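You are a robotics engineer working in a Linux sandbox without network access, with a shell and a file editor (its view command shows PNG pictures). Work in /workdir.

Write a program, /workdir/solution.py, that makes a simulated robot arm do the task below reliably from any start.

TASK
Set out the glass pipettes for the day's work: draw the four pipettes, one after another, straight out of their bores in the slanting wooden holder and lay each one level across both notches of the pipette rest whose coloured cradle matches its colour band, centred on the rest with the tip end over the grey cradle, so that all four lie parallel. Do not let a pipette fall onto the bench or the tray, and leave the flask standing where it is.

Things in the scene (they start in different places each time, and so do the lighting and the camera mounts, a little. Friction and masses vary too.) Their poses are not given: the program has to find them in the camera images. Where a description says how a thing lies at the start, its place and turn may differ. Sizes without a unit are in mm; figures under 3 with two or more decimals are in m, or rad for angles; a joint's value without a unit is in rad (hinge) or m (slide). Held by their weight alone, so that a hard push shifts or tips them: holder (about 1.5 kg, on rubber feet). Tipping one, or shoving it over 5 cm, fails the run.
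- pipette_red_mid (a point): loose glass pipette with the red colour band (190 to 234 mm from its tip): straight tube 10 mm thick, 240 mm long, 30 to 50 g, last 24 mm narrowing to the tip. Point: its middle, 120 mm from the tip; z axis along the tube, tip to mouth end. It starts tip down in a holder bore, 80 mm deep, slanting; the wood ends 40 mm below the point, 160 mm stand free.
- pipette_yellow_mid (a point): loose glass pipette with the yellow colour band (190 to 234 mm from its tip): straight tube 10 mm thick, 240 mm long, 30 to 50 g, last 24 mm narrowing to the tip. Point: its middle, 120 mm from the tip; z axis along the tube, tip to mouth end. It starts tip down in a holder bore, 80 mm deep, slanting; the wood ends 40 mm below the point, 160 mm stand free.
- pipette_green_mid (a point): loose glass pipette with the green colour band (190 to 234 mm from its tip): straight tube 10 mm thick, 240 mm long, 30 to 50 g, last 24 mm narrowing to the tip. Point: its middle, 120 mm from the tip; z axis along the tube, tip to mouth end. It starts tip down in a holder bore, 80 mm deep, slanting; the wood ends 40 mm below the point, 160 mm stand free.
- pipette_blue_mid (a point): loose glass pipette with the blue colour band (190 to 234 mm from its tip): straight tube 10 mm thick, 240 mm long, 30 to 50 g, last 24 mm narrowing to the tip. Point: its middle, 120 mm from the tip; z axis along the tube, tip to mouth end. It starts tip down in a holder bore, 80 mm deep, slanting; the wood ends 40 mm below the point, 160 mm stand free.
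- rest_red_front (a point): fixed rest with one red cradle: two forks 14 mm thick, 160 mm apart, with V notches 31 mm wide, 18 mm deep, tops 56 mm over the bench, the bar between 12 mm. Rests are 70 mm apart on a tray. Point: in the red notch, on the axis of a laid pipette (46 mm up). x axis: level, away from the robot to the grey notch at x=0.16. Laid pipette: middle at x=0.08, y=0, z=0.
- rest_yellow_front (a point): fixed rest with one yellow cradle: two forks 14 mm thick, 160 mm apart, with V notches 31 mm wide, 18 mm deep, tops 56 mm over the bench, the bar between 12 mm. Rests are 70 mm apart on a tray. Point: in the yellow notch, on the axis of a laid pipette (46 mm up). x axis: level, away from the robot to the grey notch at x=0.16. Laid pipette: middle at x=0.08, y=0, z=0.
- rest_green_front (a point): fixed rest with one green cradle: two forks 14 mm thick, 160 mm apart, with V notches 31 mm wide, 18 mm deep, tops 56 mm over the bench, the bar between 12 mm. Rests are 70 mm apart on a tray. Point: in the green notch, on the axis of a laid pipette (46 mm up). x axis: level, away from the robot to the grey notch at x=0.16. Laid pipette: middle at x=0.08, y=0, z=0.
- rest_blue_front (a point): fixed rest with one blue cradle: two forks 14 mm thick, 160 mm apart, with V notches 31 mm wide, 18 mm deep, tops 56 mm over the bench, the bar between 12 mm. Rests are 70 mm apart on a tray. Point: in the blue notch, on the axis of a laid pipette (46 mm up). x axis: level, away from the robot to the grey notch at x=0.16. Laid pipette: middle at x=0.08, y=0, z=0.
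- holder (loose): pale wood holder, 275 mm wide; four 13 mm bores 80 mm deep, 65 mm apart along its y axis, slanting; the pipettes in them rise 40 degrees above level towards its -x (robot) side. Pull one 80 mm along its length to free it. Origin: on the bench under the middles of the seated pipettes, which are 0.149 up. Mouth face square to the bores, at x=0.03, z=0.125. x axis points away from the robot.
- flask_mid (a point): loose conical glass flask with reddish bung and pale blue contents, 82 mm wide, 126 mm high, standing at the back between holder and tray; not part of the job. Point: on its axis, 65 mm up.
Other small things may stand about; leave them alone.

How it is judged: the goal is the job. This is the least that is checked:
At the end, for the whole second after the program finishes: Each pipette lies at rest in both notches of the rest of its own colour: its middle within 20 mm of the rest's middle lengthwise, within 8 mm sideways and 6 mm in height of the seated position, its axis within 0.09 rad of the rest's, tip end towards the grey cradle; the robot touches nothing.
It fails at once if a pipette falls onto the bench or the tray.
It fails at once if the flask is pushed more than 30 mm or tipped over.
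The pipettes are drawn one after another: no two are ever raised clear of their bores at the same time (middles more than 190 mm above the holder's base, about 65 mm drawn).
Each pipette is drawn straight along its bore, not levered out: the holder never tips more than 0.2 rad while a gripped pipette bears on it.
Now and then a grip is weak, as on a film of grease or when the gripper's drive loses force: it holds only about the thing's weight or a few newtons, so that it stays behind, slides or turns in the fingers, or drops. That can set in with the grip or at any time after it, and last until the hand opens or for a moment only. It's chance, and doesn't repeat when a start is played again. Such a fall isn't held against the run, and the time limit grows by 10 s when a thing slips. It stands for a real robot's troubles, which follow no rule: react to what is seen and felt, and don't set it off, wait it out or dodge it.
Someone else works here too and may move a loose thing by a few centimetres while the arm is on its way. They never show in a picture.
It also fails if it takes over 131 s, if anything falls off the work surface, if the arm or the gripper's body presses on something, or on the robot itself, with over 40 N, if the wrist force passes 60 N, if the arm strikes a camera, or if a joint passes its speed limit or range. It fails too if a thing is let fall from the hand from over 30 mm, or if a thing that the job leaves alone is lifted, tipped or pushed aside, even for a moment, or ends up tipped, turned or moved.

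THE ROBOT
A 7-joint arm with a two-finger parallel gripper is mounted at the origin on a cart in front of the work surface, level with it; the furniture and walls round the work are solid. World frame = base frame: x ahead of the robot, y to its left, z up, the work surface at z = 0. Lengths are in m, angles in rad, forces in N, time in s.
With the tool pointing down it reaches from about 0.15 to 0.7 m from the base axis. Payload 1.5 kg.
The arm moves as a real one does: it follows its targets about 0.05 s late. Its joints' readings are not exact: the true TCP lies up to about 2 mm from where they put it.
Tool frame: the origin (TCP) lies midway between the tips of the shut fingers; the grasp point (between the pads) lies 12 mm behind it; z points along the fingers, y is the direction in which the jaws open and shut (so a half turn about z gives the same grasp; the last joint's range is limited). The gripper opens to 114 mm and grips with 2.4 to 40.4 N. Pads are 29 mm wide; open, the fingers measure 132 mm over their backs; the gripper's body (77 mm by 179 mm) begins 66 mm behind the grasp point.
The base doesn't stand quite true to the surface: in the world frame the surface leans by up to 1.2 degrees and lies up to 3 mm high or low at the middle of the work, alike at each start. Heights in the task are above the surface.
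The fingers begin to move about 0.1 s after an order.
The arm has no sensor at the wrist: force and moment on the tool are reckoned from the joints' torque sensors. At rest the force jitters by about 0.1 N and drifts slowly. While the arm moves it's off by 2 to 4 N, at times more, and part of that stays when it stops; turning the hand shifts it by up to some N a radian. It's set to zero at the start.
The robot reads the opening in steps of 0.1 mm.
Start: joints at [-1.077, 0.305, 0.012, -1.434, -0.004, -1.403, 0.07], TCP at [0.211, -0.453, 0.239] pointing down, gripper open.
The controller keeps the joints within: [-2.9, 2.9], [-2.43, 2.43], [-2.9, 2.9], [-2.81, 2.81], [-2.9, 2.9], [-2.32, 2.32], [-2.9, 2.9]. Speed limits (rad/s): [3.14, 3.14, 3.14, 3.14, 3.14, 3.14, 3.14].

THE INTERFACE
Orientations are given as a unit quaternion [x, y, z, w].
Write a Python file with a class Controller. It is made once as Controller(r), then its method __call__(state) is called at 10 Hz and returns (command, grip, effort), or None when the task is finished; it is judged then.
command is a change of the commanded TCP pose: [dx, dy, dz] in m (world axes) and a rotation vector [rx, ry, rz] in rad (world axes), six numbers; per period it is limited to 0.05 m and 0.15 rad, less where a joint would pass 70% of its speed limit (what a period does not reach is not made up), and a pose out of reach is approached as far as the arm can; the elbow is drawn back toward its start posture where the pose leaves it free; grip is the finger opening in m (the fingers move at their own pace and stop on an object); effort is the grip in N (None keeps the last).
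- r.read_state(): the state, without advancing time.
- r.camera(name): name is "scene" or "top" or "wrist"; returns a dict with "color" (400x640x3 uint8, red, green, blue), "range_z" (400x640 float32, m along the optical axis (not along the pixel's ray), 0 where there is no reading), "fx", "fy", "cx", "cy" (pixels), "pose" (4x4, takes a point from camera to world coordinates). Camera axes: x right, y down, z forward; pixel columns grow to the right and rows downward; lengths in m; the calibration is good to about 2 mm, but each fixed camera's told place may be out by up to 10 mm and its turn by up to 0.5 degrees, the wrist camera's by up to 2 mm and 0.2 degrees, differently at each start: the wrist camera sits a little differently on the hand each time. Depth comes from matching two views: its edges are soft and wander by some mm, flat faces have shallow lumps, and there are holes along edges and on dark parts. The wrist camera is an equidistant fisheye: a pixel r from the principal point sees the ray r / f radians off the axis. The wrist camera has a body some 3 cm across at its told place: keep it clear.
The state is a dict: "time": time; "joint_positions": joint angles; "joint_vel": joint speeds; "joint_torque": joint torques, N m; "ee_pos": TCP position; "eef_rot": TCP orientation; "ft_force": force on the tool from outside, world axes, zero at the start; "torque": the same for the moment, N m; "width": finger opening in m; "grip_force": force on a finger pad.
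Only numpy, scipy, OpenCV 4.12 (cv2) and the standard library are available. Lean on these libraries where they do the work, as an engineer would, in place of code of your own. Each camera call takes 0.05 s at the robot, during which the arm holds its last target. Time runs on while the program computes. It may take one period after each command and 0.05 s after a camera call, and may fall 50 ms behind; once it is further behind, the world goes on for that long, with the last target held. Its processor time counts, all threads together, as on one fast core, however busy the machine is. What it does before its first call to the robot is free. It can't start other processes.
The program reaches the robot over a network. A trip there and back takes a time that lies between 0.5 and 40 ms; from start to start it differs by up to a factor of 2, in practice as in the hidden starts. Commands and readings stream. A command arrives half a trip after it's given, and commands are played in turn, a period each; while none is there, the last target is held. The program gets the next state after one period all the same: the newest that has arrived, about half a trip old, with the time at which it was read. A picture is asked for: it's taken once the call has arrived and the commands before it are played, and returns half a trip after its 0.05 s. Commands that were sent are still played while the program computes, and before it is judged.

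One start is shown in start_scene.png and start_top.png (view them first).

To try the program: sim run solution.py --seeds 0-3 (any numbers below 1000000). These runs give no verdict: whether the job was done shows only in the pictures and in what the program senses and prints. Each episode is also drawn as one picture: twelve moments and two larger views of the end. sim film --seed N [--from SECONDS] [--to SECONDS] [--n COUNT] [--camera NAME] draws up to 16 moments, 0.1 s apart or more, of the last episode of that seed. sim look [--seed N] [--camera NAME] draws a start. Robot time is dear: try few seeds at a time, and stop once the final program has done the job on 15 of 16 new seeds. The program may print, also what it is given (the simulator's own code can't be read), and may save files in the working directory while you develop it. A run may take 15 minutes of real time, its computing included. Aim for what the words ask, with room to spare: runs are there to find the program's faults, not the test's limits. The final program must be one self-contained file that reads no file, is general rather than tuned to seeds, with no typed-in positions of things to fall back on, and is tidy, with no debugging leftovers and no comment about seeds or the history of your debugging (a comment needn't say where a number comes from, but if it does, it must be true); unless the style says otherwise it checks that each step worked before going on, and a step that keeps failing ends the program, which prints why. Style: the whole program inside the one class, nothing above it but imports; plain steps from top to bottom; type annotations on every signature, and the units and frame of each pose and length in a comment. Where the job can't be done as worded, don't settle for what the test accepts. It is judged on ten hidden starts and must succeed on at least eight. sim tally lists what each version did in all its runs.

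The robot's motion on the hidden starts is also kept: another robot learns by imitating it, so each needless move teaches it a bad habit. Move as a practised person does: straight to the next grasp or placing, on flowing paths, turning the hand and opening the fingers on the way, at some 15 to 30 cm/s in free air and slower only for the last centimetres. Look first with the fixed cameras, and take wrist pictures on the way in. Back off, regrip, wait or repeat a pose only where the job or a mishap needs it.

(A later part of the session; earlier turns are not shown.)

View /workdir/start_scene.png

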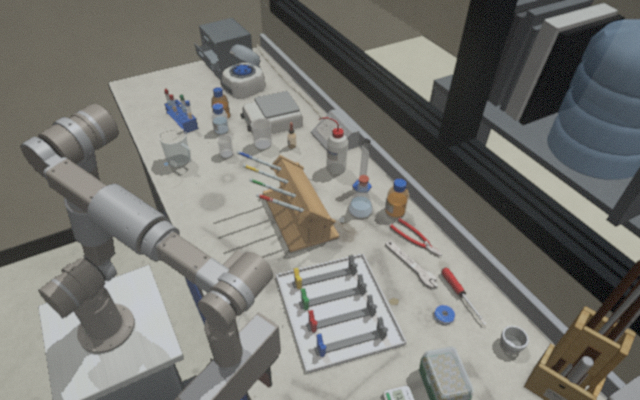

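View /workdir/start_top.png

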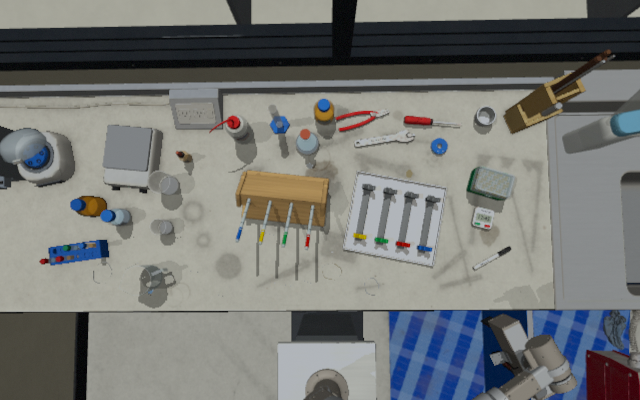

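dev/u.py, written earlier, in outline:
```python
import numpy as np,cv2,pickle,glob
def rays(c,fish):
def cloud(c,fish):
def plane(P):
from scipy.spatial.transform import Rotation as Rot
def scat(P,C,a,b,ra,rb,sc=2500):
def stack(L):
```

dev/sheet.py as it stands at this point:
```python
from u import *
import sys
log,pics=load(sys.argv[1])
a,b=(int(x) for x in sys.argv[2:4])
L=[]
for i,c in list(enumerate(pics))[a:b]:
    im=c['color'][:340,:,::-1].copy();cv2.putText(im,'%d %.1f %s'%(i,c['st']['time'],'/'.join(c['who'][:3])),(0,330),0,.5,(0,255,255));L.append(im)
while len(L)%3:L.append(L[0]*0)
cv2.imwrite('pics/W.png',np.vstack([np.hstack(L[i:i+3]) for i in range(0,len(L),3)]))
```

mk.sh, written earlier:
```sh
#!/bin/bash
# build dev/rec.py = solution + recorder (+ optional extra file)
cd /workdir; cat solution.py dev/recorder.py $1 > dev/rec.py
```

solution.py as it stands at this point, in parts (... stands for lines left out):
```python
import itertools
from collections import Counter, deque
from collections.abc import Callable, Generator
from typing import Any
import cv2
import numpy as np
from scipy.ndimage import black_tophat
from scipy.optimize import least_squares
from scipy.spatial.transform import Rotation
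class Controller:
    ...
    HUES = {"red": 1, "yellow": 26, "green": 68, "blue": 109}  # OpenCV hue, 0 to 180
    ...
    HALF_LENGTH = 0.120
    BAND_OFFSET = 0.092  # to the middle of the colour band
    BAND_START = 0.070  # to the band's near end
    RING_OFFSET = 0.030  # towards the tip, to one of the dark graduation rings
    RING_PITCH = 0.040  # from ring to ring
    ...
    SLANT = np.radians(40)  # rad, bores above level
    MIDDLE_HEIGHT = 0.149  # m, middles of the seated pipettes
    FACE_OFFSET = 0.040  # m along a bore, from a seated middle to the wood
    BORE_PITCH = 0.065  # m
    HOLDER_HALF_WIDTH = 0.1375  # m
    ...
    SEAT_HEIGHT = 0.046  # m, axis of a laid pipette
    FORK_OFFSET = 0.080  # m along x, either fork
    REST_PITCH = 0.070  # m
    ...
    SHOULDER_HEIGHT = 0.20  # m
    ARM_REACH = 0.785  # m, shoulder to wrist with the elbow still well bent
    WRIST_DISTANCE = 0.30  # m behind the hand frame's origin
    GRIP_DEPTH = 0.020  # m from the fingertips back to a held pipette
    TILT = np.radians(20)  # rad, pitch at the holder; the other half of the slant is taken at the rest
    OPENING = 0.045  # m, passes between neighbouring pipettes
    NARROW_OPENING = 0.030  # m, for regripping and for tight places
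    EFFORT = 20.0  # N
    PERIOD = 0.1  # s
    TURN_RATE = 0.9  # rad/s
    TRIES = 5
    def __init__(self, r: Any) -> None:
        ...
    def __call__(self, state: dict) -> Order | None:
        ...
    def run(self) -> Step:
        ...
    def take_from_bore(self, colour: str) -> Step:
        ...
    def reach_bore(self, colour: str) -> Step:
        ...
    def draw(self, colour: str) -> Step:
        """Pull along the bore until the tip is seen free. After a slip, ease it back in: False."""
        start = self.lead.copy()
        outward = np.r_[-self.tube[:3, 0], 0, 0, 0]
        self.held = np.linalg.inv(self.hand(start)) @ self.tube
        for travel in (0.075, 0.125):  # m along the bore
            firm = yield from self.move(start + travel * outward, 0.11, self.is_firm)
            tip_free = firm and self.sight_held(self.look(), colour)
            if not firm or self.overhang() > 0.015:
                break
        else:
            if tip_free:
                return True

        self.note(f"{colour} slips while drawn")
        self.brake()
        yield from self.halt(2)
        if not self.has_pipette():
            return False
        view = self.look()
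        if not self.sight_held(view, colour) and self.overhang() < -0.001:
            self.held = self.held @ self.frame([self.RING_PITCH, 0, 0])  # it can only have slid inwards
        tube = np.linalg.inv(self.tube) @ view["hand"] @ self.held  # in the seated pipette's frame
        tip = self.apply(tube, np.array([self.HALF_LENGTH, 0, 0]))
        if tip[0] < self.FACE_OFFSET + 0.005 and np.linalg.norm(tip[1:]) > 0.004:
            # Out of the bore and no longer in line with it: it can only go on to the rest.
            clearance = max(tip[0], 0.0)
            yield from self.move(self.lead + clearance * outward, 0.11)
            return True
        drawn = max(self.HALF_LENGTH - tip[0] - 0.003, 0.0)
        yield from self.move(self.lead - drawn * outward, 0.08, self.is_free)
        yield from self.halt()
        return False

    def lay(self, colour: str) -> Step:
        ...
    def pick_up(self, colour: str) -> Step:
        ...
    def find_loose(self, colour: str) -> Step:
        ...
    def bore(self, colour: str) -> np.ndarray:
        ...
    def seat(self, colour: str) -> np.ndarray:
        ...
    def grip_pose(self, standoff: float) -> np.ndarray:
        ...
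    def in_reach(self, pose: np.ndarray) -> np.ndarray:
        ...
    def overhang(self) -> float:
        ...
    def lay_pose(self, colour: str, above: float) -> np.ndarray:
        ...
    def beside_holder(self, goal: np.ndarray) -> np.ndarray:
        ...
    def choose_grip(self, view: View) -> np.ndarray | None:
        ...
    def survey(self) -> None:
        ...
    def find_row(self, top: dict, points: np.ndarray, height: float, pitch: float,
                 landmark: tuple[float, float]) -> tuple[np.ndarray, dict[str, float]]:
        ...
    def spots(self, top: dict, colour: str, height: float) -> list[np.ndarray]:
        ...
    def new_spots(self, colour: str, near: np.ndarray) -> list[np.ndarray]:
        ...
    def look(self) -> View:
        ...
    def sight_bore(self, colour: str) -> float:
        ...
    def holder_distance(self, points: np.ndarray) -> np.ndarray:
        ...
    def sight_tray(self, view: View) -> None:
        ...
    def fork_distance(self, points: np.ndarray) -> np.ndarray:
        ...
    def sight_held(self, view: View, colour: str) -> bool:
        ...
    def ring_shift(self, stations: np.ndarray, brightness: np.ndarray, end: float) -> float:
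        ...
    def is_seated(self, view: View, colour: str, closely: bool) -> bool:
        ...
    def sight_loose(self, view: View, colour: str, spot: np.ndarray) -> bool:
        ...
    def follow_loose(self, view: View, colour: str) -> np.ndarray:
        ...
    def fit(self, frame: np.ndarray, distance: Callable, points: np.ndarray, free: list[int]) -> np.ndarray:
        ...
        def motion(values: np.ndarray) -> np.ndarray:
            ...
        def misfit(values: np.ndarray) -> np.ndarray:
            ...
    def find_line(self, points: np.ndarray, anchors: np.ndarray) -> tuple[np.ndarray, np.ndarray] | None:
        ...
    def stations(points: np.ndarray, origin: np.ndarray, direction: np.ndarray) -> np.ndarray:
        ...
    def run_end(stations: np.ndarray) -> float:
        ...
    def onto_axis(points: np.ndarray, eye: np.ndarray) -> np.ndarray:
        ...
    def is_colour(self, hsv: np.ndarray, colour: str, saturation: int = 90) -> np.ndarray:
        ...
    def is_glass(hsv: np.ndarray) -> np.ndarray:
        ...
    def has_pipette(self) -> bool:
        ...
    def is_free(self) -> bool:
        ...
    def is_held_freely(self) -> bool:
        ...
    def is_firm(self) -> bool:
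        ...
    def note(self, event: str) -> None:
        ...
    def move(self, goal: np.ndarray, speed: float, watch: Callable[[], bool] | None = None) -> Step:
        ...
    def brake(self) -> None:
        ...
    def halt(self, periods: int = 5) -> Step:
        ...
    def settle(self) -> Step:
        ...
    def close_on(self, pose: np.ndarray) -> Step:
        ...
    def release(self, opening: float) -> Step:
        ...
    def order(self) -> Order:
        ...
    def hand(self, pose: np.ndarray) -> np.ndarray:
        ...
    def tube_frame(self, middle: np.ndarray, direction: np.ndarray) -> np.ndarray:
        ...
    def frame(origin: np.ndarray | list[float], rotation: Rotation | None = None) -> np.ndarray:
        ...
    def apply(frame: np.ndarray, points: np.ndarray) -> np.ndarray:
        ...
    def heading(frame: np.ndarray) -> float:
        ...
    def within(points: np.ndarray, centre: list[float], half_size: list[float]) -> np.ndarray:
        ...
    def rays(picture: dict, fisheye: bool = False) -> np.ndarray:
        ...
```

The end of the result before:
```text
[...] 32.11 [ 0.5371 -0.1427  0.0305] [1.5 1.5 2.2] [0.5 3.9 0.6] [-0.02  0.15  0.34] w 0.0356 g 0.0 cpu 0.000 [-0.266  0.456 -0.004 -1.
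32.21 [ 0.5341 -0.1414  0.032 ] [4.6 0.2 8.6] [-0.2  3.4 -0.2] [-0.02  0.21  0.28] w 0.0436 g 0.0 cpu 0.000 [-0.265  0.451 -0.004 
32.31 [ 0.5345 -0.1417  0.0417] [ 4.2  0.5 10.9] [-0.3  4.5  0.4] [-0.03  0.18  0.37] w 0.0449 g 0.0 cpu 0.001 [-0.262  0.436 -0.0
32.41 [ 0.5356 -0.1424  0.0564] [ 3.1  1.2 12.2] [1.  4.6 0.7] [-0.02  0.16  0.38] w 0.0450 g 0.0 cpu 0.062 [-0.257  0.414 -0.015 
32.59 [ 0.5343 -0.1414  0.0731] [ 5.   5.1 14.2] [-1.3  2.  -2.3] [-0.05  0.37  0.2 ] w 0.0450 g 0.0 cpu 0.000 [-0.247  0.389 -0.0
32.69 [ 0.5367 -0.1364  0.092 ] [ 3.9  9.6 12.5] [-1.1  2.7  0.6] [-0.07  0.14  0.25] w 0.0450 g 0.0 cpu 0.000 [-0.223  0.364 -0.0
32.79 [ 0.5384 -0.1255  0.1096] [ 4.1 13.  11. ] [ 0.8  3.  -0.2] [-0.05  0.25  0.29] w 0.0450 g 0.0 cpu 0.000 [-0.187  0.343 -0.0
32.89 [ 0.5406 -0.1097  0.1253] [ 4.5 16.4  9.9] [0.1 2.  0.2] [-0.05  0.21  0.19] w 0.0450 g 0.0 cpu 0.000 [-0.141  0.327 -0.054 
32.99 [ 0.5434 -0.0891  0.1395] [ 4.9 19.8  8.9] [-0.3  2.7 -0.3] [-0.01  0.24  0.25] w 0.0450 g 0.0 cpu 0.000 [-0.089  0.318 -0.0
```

```bash
cd /workdir; python3 - <<'E'
s=open('solution.py').read()
def rep(a,b):
    global s
    assert s.count(a)==1,a
    s=s.replace(a,b)
rep('''        drawn = max(self.HALF_LENGTH - tip[0] - 0.003, 0.0)
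        yield from self.move(self.lead - drawn * outward, 0.08, self.is_free)
        yield from self.halt()
''','''        drawn = self.HALF_LENGTH - tip[0]
        if drawn > 0.008:
            yield from self.move(self.lead - (drawn - 0.003) * outward, 0.08, self.is_free)
            yield from self.halt(3)
''')
open('solution.py','w').write(s)
E
cat > dev/inj_drop.py <<'E'


Rec = Controller
class Controller(Rec):
    def __init__(s, r):
        super().__init__(r); s.rg = np.random.default_rng(); s.plan = {}; s.n = 0; s.at = None
    def lay(s, colour):
        if colour not in s.plan:
            s.plan[colour] = 1
            if len(s.plan) in (1, 3): s.at = s.state['time'] + s.rg.uniform(0.2, 2.0)
        return (yield from super().lay(colour))
    def order(s):
        c, g, e = super().order()
        if s.at and s.state['time'] > s.at:
            if s.n == 0: print('INJECT drop at %.1f' % s.state['time'], s.state['ee_pos'].round(3))
            s.n += 1; g = 0.014
            if s.n == 3: s.n = 0; s.at = None
        return c, g, e
    def choose_grip(s, view):
        g = super().choose_grip(view); print('        tube', s.tube[:3, 3].round(3), s.tube[:3, 0].round(2), 'grip', None if g is None else g.round(3)); return g
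    def new_spots(s, colour, near):
        g = super().new_spots(colour, near); print('        spots', np.round(g, 3).tolist()); return g
    def follow_loose(s, view, colour):
        g = super().follow_loose(view, colour); print('        follow', g.round(4)); return g
E
dev/mk.sh dev/inj_drop.py; time sim run dev/rec.py --seeds 5-8
```

```text
seed 5: ran (67.21 s, 0.1 s of it while the program computed)
  peaks (forces smoothed over 0.04 s; joint_speed as a share of its limit): {'wrist_N': 5.52, 'joint_speed': 0.37}
  printed:
    INJECT drop at 8.4 [ 0.477 -0.042  0.165]
      9.6 s  green fell from the fingers
            spots [[0.401, -0.132, 0.034]]
            tube [ 0.496 -0.118  0.043] [ 0.99  0.14 -0.03] grip [ 0.497 -0.118  0.055  0.144  0.     0.026]
            follow [-0.      0.0003  0.0011]
            follow [ 0.     -0.0002  0.0007]
            held overhang 1.1 slope 1.1 roll 0.00 pitch -0.01
     20.1 s  green laid
       (24.7 weak=True force 1.8 width 0.0098)
     24.7 s  yellow slips while drawn
       (24.8 weak=False force 20.2 width 0.0093)
       (26.5 weak=True force 3.5 width 0.0098)
     26.5 s  yellow slips while drawn
       (26.9 weak=False force 1.1 width 0.0099)
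            held overhang 1.6 slope 20.4 roll 0.00 pitch -0.35
     34.4 s  yellow laid
    INJECT drop at 41.4 [0.403 0.241 0.201]
     42.5 s  blue fell from the fingers
            spots [[0.276, 0.126, 0.002]]
            tube [0.367 0.149 0.007] [0.97 0.25 0.05] grip [ 0.367  0.149  0.023  0.254  0.    -0.051]
            follow [-0.0002  0.0004  0.0012]
            follow [-0.     -0.0001  0.0008]
            held overhang 2.0 slope 1.1 roll 0.00 pitch -0.01
     54.6 s  blue laid
            held overhang 2.5 slope 19.8 roll 0.00 pitch -0.34
     65.3 s  red laid
    saved r_1799224320223937574 max cpu 0.190 q6 [-1.93 -0.48] q4 -0.69
seed 6: ran (62.65 s, 0.24 s of it while the program computed)
  peaks (forces smoothed over 0.04 s; joint_speed as a share of its limit): {'wrist_N': 5.73, 'joint_speed': 0.42}
  printed:
    INJECT drop at 7.8 [0.528 0.036 0.174]
      9.0 s  blue fell from the fingers
            spots [[0.482, 0.119, 0.004]]
            tube [0.576 0.127 0.006] [ 1.    0.03 -0.01] grip None
     11.9 s  no room to grip blue
            held overhang 1.3 slope 19.9 roll 0.00 pitch -0.35
     20.3 s  red laid
    INJECT drop at 26.2 [0.42  0.291 0.207]
     27.3 s  green fell from the fingers
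            spots []
            spots []
            spots []
     31.6 s  green not found
            held overhang 1.2 slope 19.8 roll 0.00 pitch -0.34
     40.8 s  yellow laid
            spots [[0.482, 0.119, 0.003]]
            tube [0.576 0.128 0.007] [ 1.    0.04 -0.  ] grip None
     44.4 s  no room to grip blue
            spots []
            spots []
            spots []
     48.6 s  green not found
            spots [[0.482, 0.119, 0.004]]
            tube [0.576 0.128 0.006] [ 1.    0.04 -0.  ] grip None
     50.6 s  no room to grip blue
            spots []
            spots []
            spots []
     54.8 s  green not found
            spots [[0.482, 0.119, 0.003]]
            tube [0.576 0.129 0.007] [ 1.    0.04 -0.01] grip None
     56.8 s  no room to grip blue
            spots []
            spots []
            spots []
     61.1 s  green not found
    Stopped at 61.1 s: the blue pipette is not on its rest after 5 tries
    saved r_1799224306057437421 max cpu 0.299 q6 [-1.91 -0.56] q4 -0.63
seed 7: ran (59.09 s, 0.08 s of it while the program computed)
  peaks (forces smoothed over 0.04 s; joint_speed as a share of its limit): {'wrist_N': 5.32, 'joint_speed': 0.41}
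  printed:
    INJECT drop at 6.6 [0.407 0.057 0.205]
      7.7 s  red fell from the fingers
            spots [[0.362, 0.003, 0.024]]
            tube [ 0.452 -0.009  0.005] [ 0.99 -0.12 -0.  ] grip [ 0.412 -0.005  0.022 -0.116  0.     0.005]
            follow [0.0001 0.0005 0.0009]
            follow [0.     0.     0.0003]
            held overhang 39.5 slope 0.4 roll 0.00 pitch -0.01
     18.7 s  red laid
            held overhang 0.9 slope 19.9 roll 0.00 pitch -0.35
     27.8 s  blue laid
    INJECT drop at 35.1 [ 0.519 -0.054  0.182]
     36.1 s  yellow fell from the fingers
            spots [[0.459, -0.142, 0.037]]
            tube [ 0.539 -0.137  0.054] [ 1.    0.   -0.02] grip [ 0.539 -0.137  0.071  0.     0.     0.019]
            follow [ 0.     -0.0005  0.001 ]
            follow [ 0.     -0.0003  0.0004]
            held overhang 1.5 slope 0.6 roll 0.00 pitch -0.01
     46.6 s  yellow laid
            held overhang 2.3 slope 20.1 roll 0.00 pitch -0.34
     57.2 s  green laid
    saved r_1799224286843405296 max cpu 0.175 q6 [-1.83 -0.63] q4 -0.94
seed 8: ran (57.98 s, 0.08 s of it while the program computed)
  peaks (forces smoothed over 0.04 s; joint_speed as a share of its limit): {'wrist_N': 5.28, 'joint_speed': 0.49}
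  printed:
    INJECT drop at 8.0 [ 0.486 -0.124  0.151]
      9.2 s  yellow fell from the fingers
            spots [[0.386, -0.184, 0.042]]
            tube [ 0.473 -0.189  0.049] [ 0.99 -0.13 -0.  ] grip [ 0.473 -0.189  0.061 -0.128  0.     0.   ]
            follow [0.     0.0002 0.0007]
            follow [-0.     -0.0001  0.0001]
            held overhang 11.6 slope 0.7 roll 0.00 pitch -0.01
     19.1 s  yellow laid
            held overhang 1.3 slope 19.9 roll 0.00 pitch -0.34
     27.8 s  blue laid
    INJECT drop at 34.7 [ 0.472 -0.07   0.174]
     35.9 s  red fell from the fingers
            spots [[0.368, -0.144, 0.024]]
            tube [ 0.463 -0.146  0.017] [ 1.   -0.06 -0.06] grip [ 0.444 -0.144  0.034 -0.064  0.     0.059]
            follow [ 0.     -0.0003  0.0008]
            follow [ 0. -0.  0.]
            held overhang 22.2 slope 4.1 roll 0.00 pitch -0.07
     46.2 s  red laid
            held overhang 0.9 slope 19.9 roll 0.00 pitch -0.35
     56.1 s  green laid
    saved r_1799224356452275047 max cpu 0.157 q6 [-1.96 -0.36] q4 -0.63
seed 5 drawn, picture: /workdir/pics/film_38_5.png
seed 6 drawn, picture: /workdir/pics/film_38_6.png
seed 7 drawn, picture: /workdir/pics/film_38_7.png
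seed 8 drawn, picture: /workdir/pics/film_38_8.png
4 run

real	5m25.832s
user	0m0.036s
sys	0m0.028s
```

View /workdir/pics/film_38_6.png

```bash
cd /workdir; python3 - <<'E'
import sys;sys.path.insert(0,'dev')
from u import *
log,pics=load('437421')
print([(i,p['name'],round(p['st']['time'],1),p['who'][:2]) for i,p in enumerate(pics)][:45])
E
python3 dev/sheet.py 437421 7 34
```

View /workdir/pics/W.png

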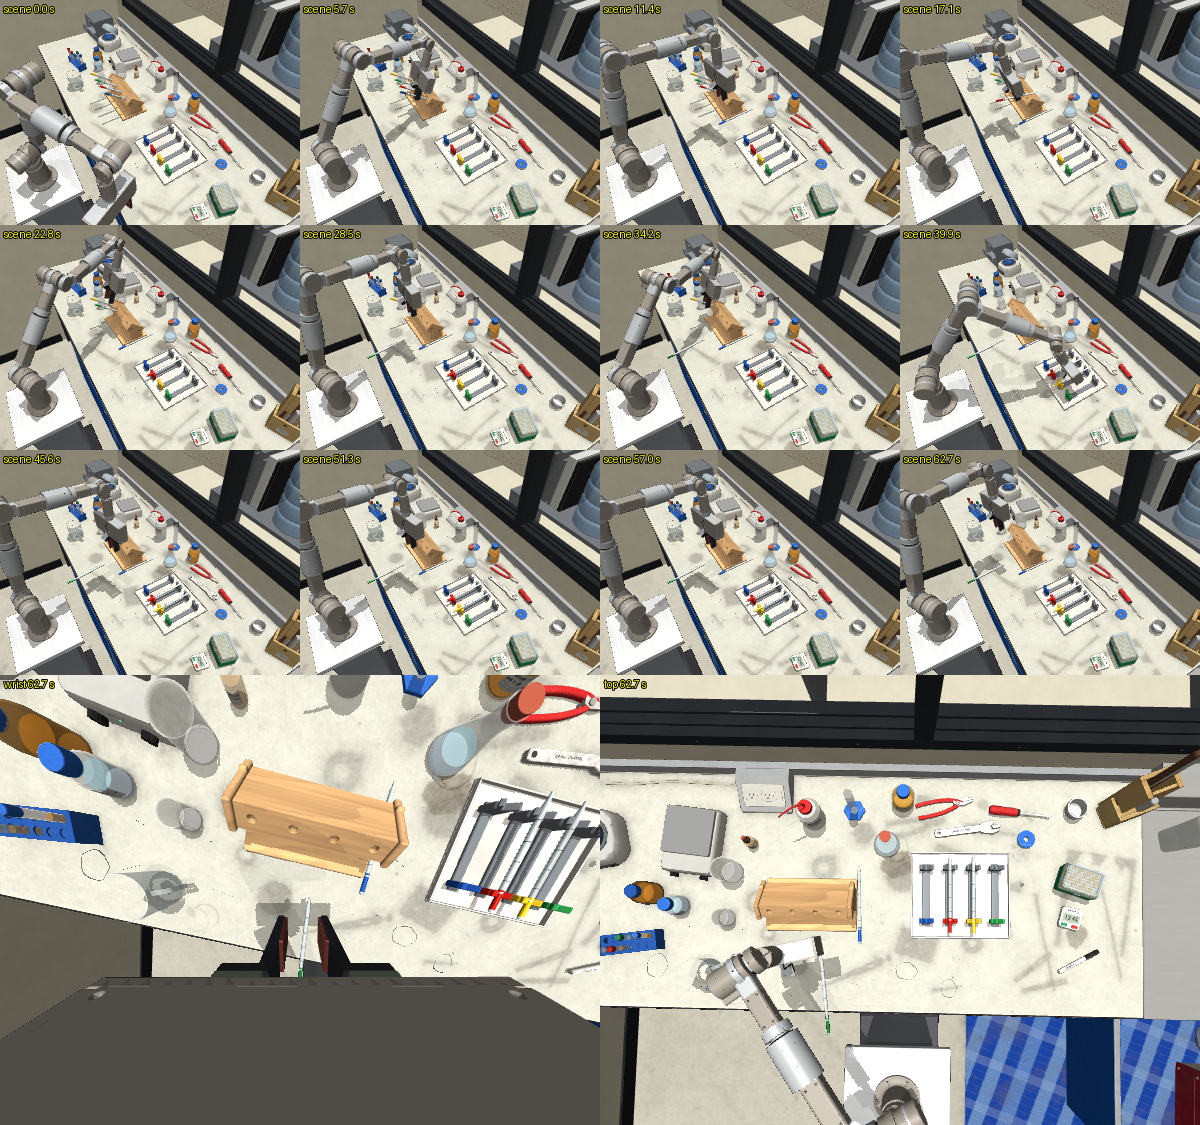

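```text
[(0, 'top', 0.0, ['survey', 'run']), (1, 'scene', 0.0, ['survey', 'run']), (2, 'wrist', 0.0, ['survey', 'run']), (3, 'wrist', 2.8, ['look', 'sight_bore']), (4, 'wrist', 3.3, ['look', 'sight_bore']), (5, 'wrist', 4.5, ['look', 'sight_bore']), (6, 'wrist', 5.9, ['look', 'draw']), (7, 'wrist', 6.4, ['look', 'draw']), (8, 'wrist', 8.1, ['look', 'lay']), (9, 'top', 10.2, ['new_spots', 'new_spots']), (10, 'wrist', 11.9, ['look', 'find_loose']), (11, 'wrist', 12.6, ['look', 'sight_bore']), (12, 'wrist', 13.0, ['look', 'sight_bore']), (13, 'wrist', 14.2, ['look', 'sight_bore']), (14, 'wrist', 15.6, ['look', 'draw']), (15, 'wrist', 16.2, ['look', 'draw']), (16, 'wrist', 18.1, ['look', 'lay']), (17, 'wrist', 18.5, ['look', 'lay']), (18, 'wrist', 19.5, ['look', 'lay']), (19, 'wrist', 20.3, ['look', 'run']), (20, 'wrist', 22.2, ['look', 'sight_bore']), (21, 'wrist', 22.7, ['look', 'sight_bore']), (22, 'wrist', 23.9, ['look', 'sight_bore']), (23, 'wrist', 25.2, ['look', 'draw']), (24, 'wrist', 25.8, ['look', 'draw']), (25, 'top', 28.1, ['new_spots', 'new_spots']), (26, 'scene', 28.1, ['new_spots', 'new_spots']), (27, 'top', 29.4, ['new_spots', 'new_spots']), (28, 'scene', 29.4, ['new_spots', 'new_spots']), (29, 'top', 31.6, ['new_spots', 'new_spots']), (30, 'scene', 31.6, ['new_spots', 'new_spots']), (31, 'wrist', 32.2, ['look', 'sight_bore']), (32, 'wrist', 32.6, ['look', 'sight_bore']), (33, 'wrist', 33.8, ['look', 'sight_bore']), (34, 'wrist', 35.2, ['look', 'draw']), (35, 'wrist', 35.8, ['look', 'draw']), (36, 'wrist', 38.6, ['look', 'lay']), (37, 'wrist', 39.0, ['look', 'lay']), (38, 'wrist', 40.0, ['look', 'lay']), (39, 'wrist', 40.8, ['look', 'run']), (40, 'top', 42.1, ['new_spots', 'new_spots']), (41, 'wrist', 44.4, ['look', 'find_loose']), (42, 'top', 45.0, ['new_spots', 'new_spots']), (43, 'scene', 45.0, ['new_spots', 'new_spots']), (44, 'top', 46.4, ['new_spots', 'new_spots'])]
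```

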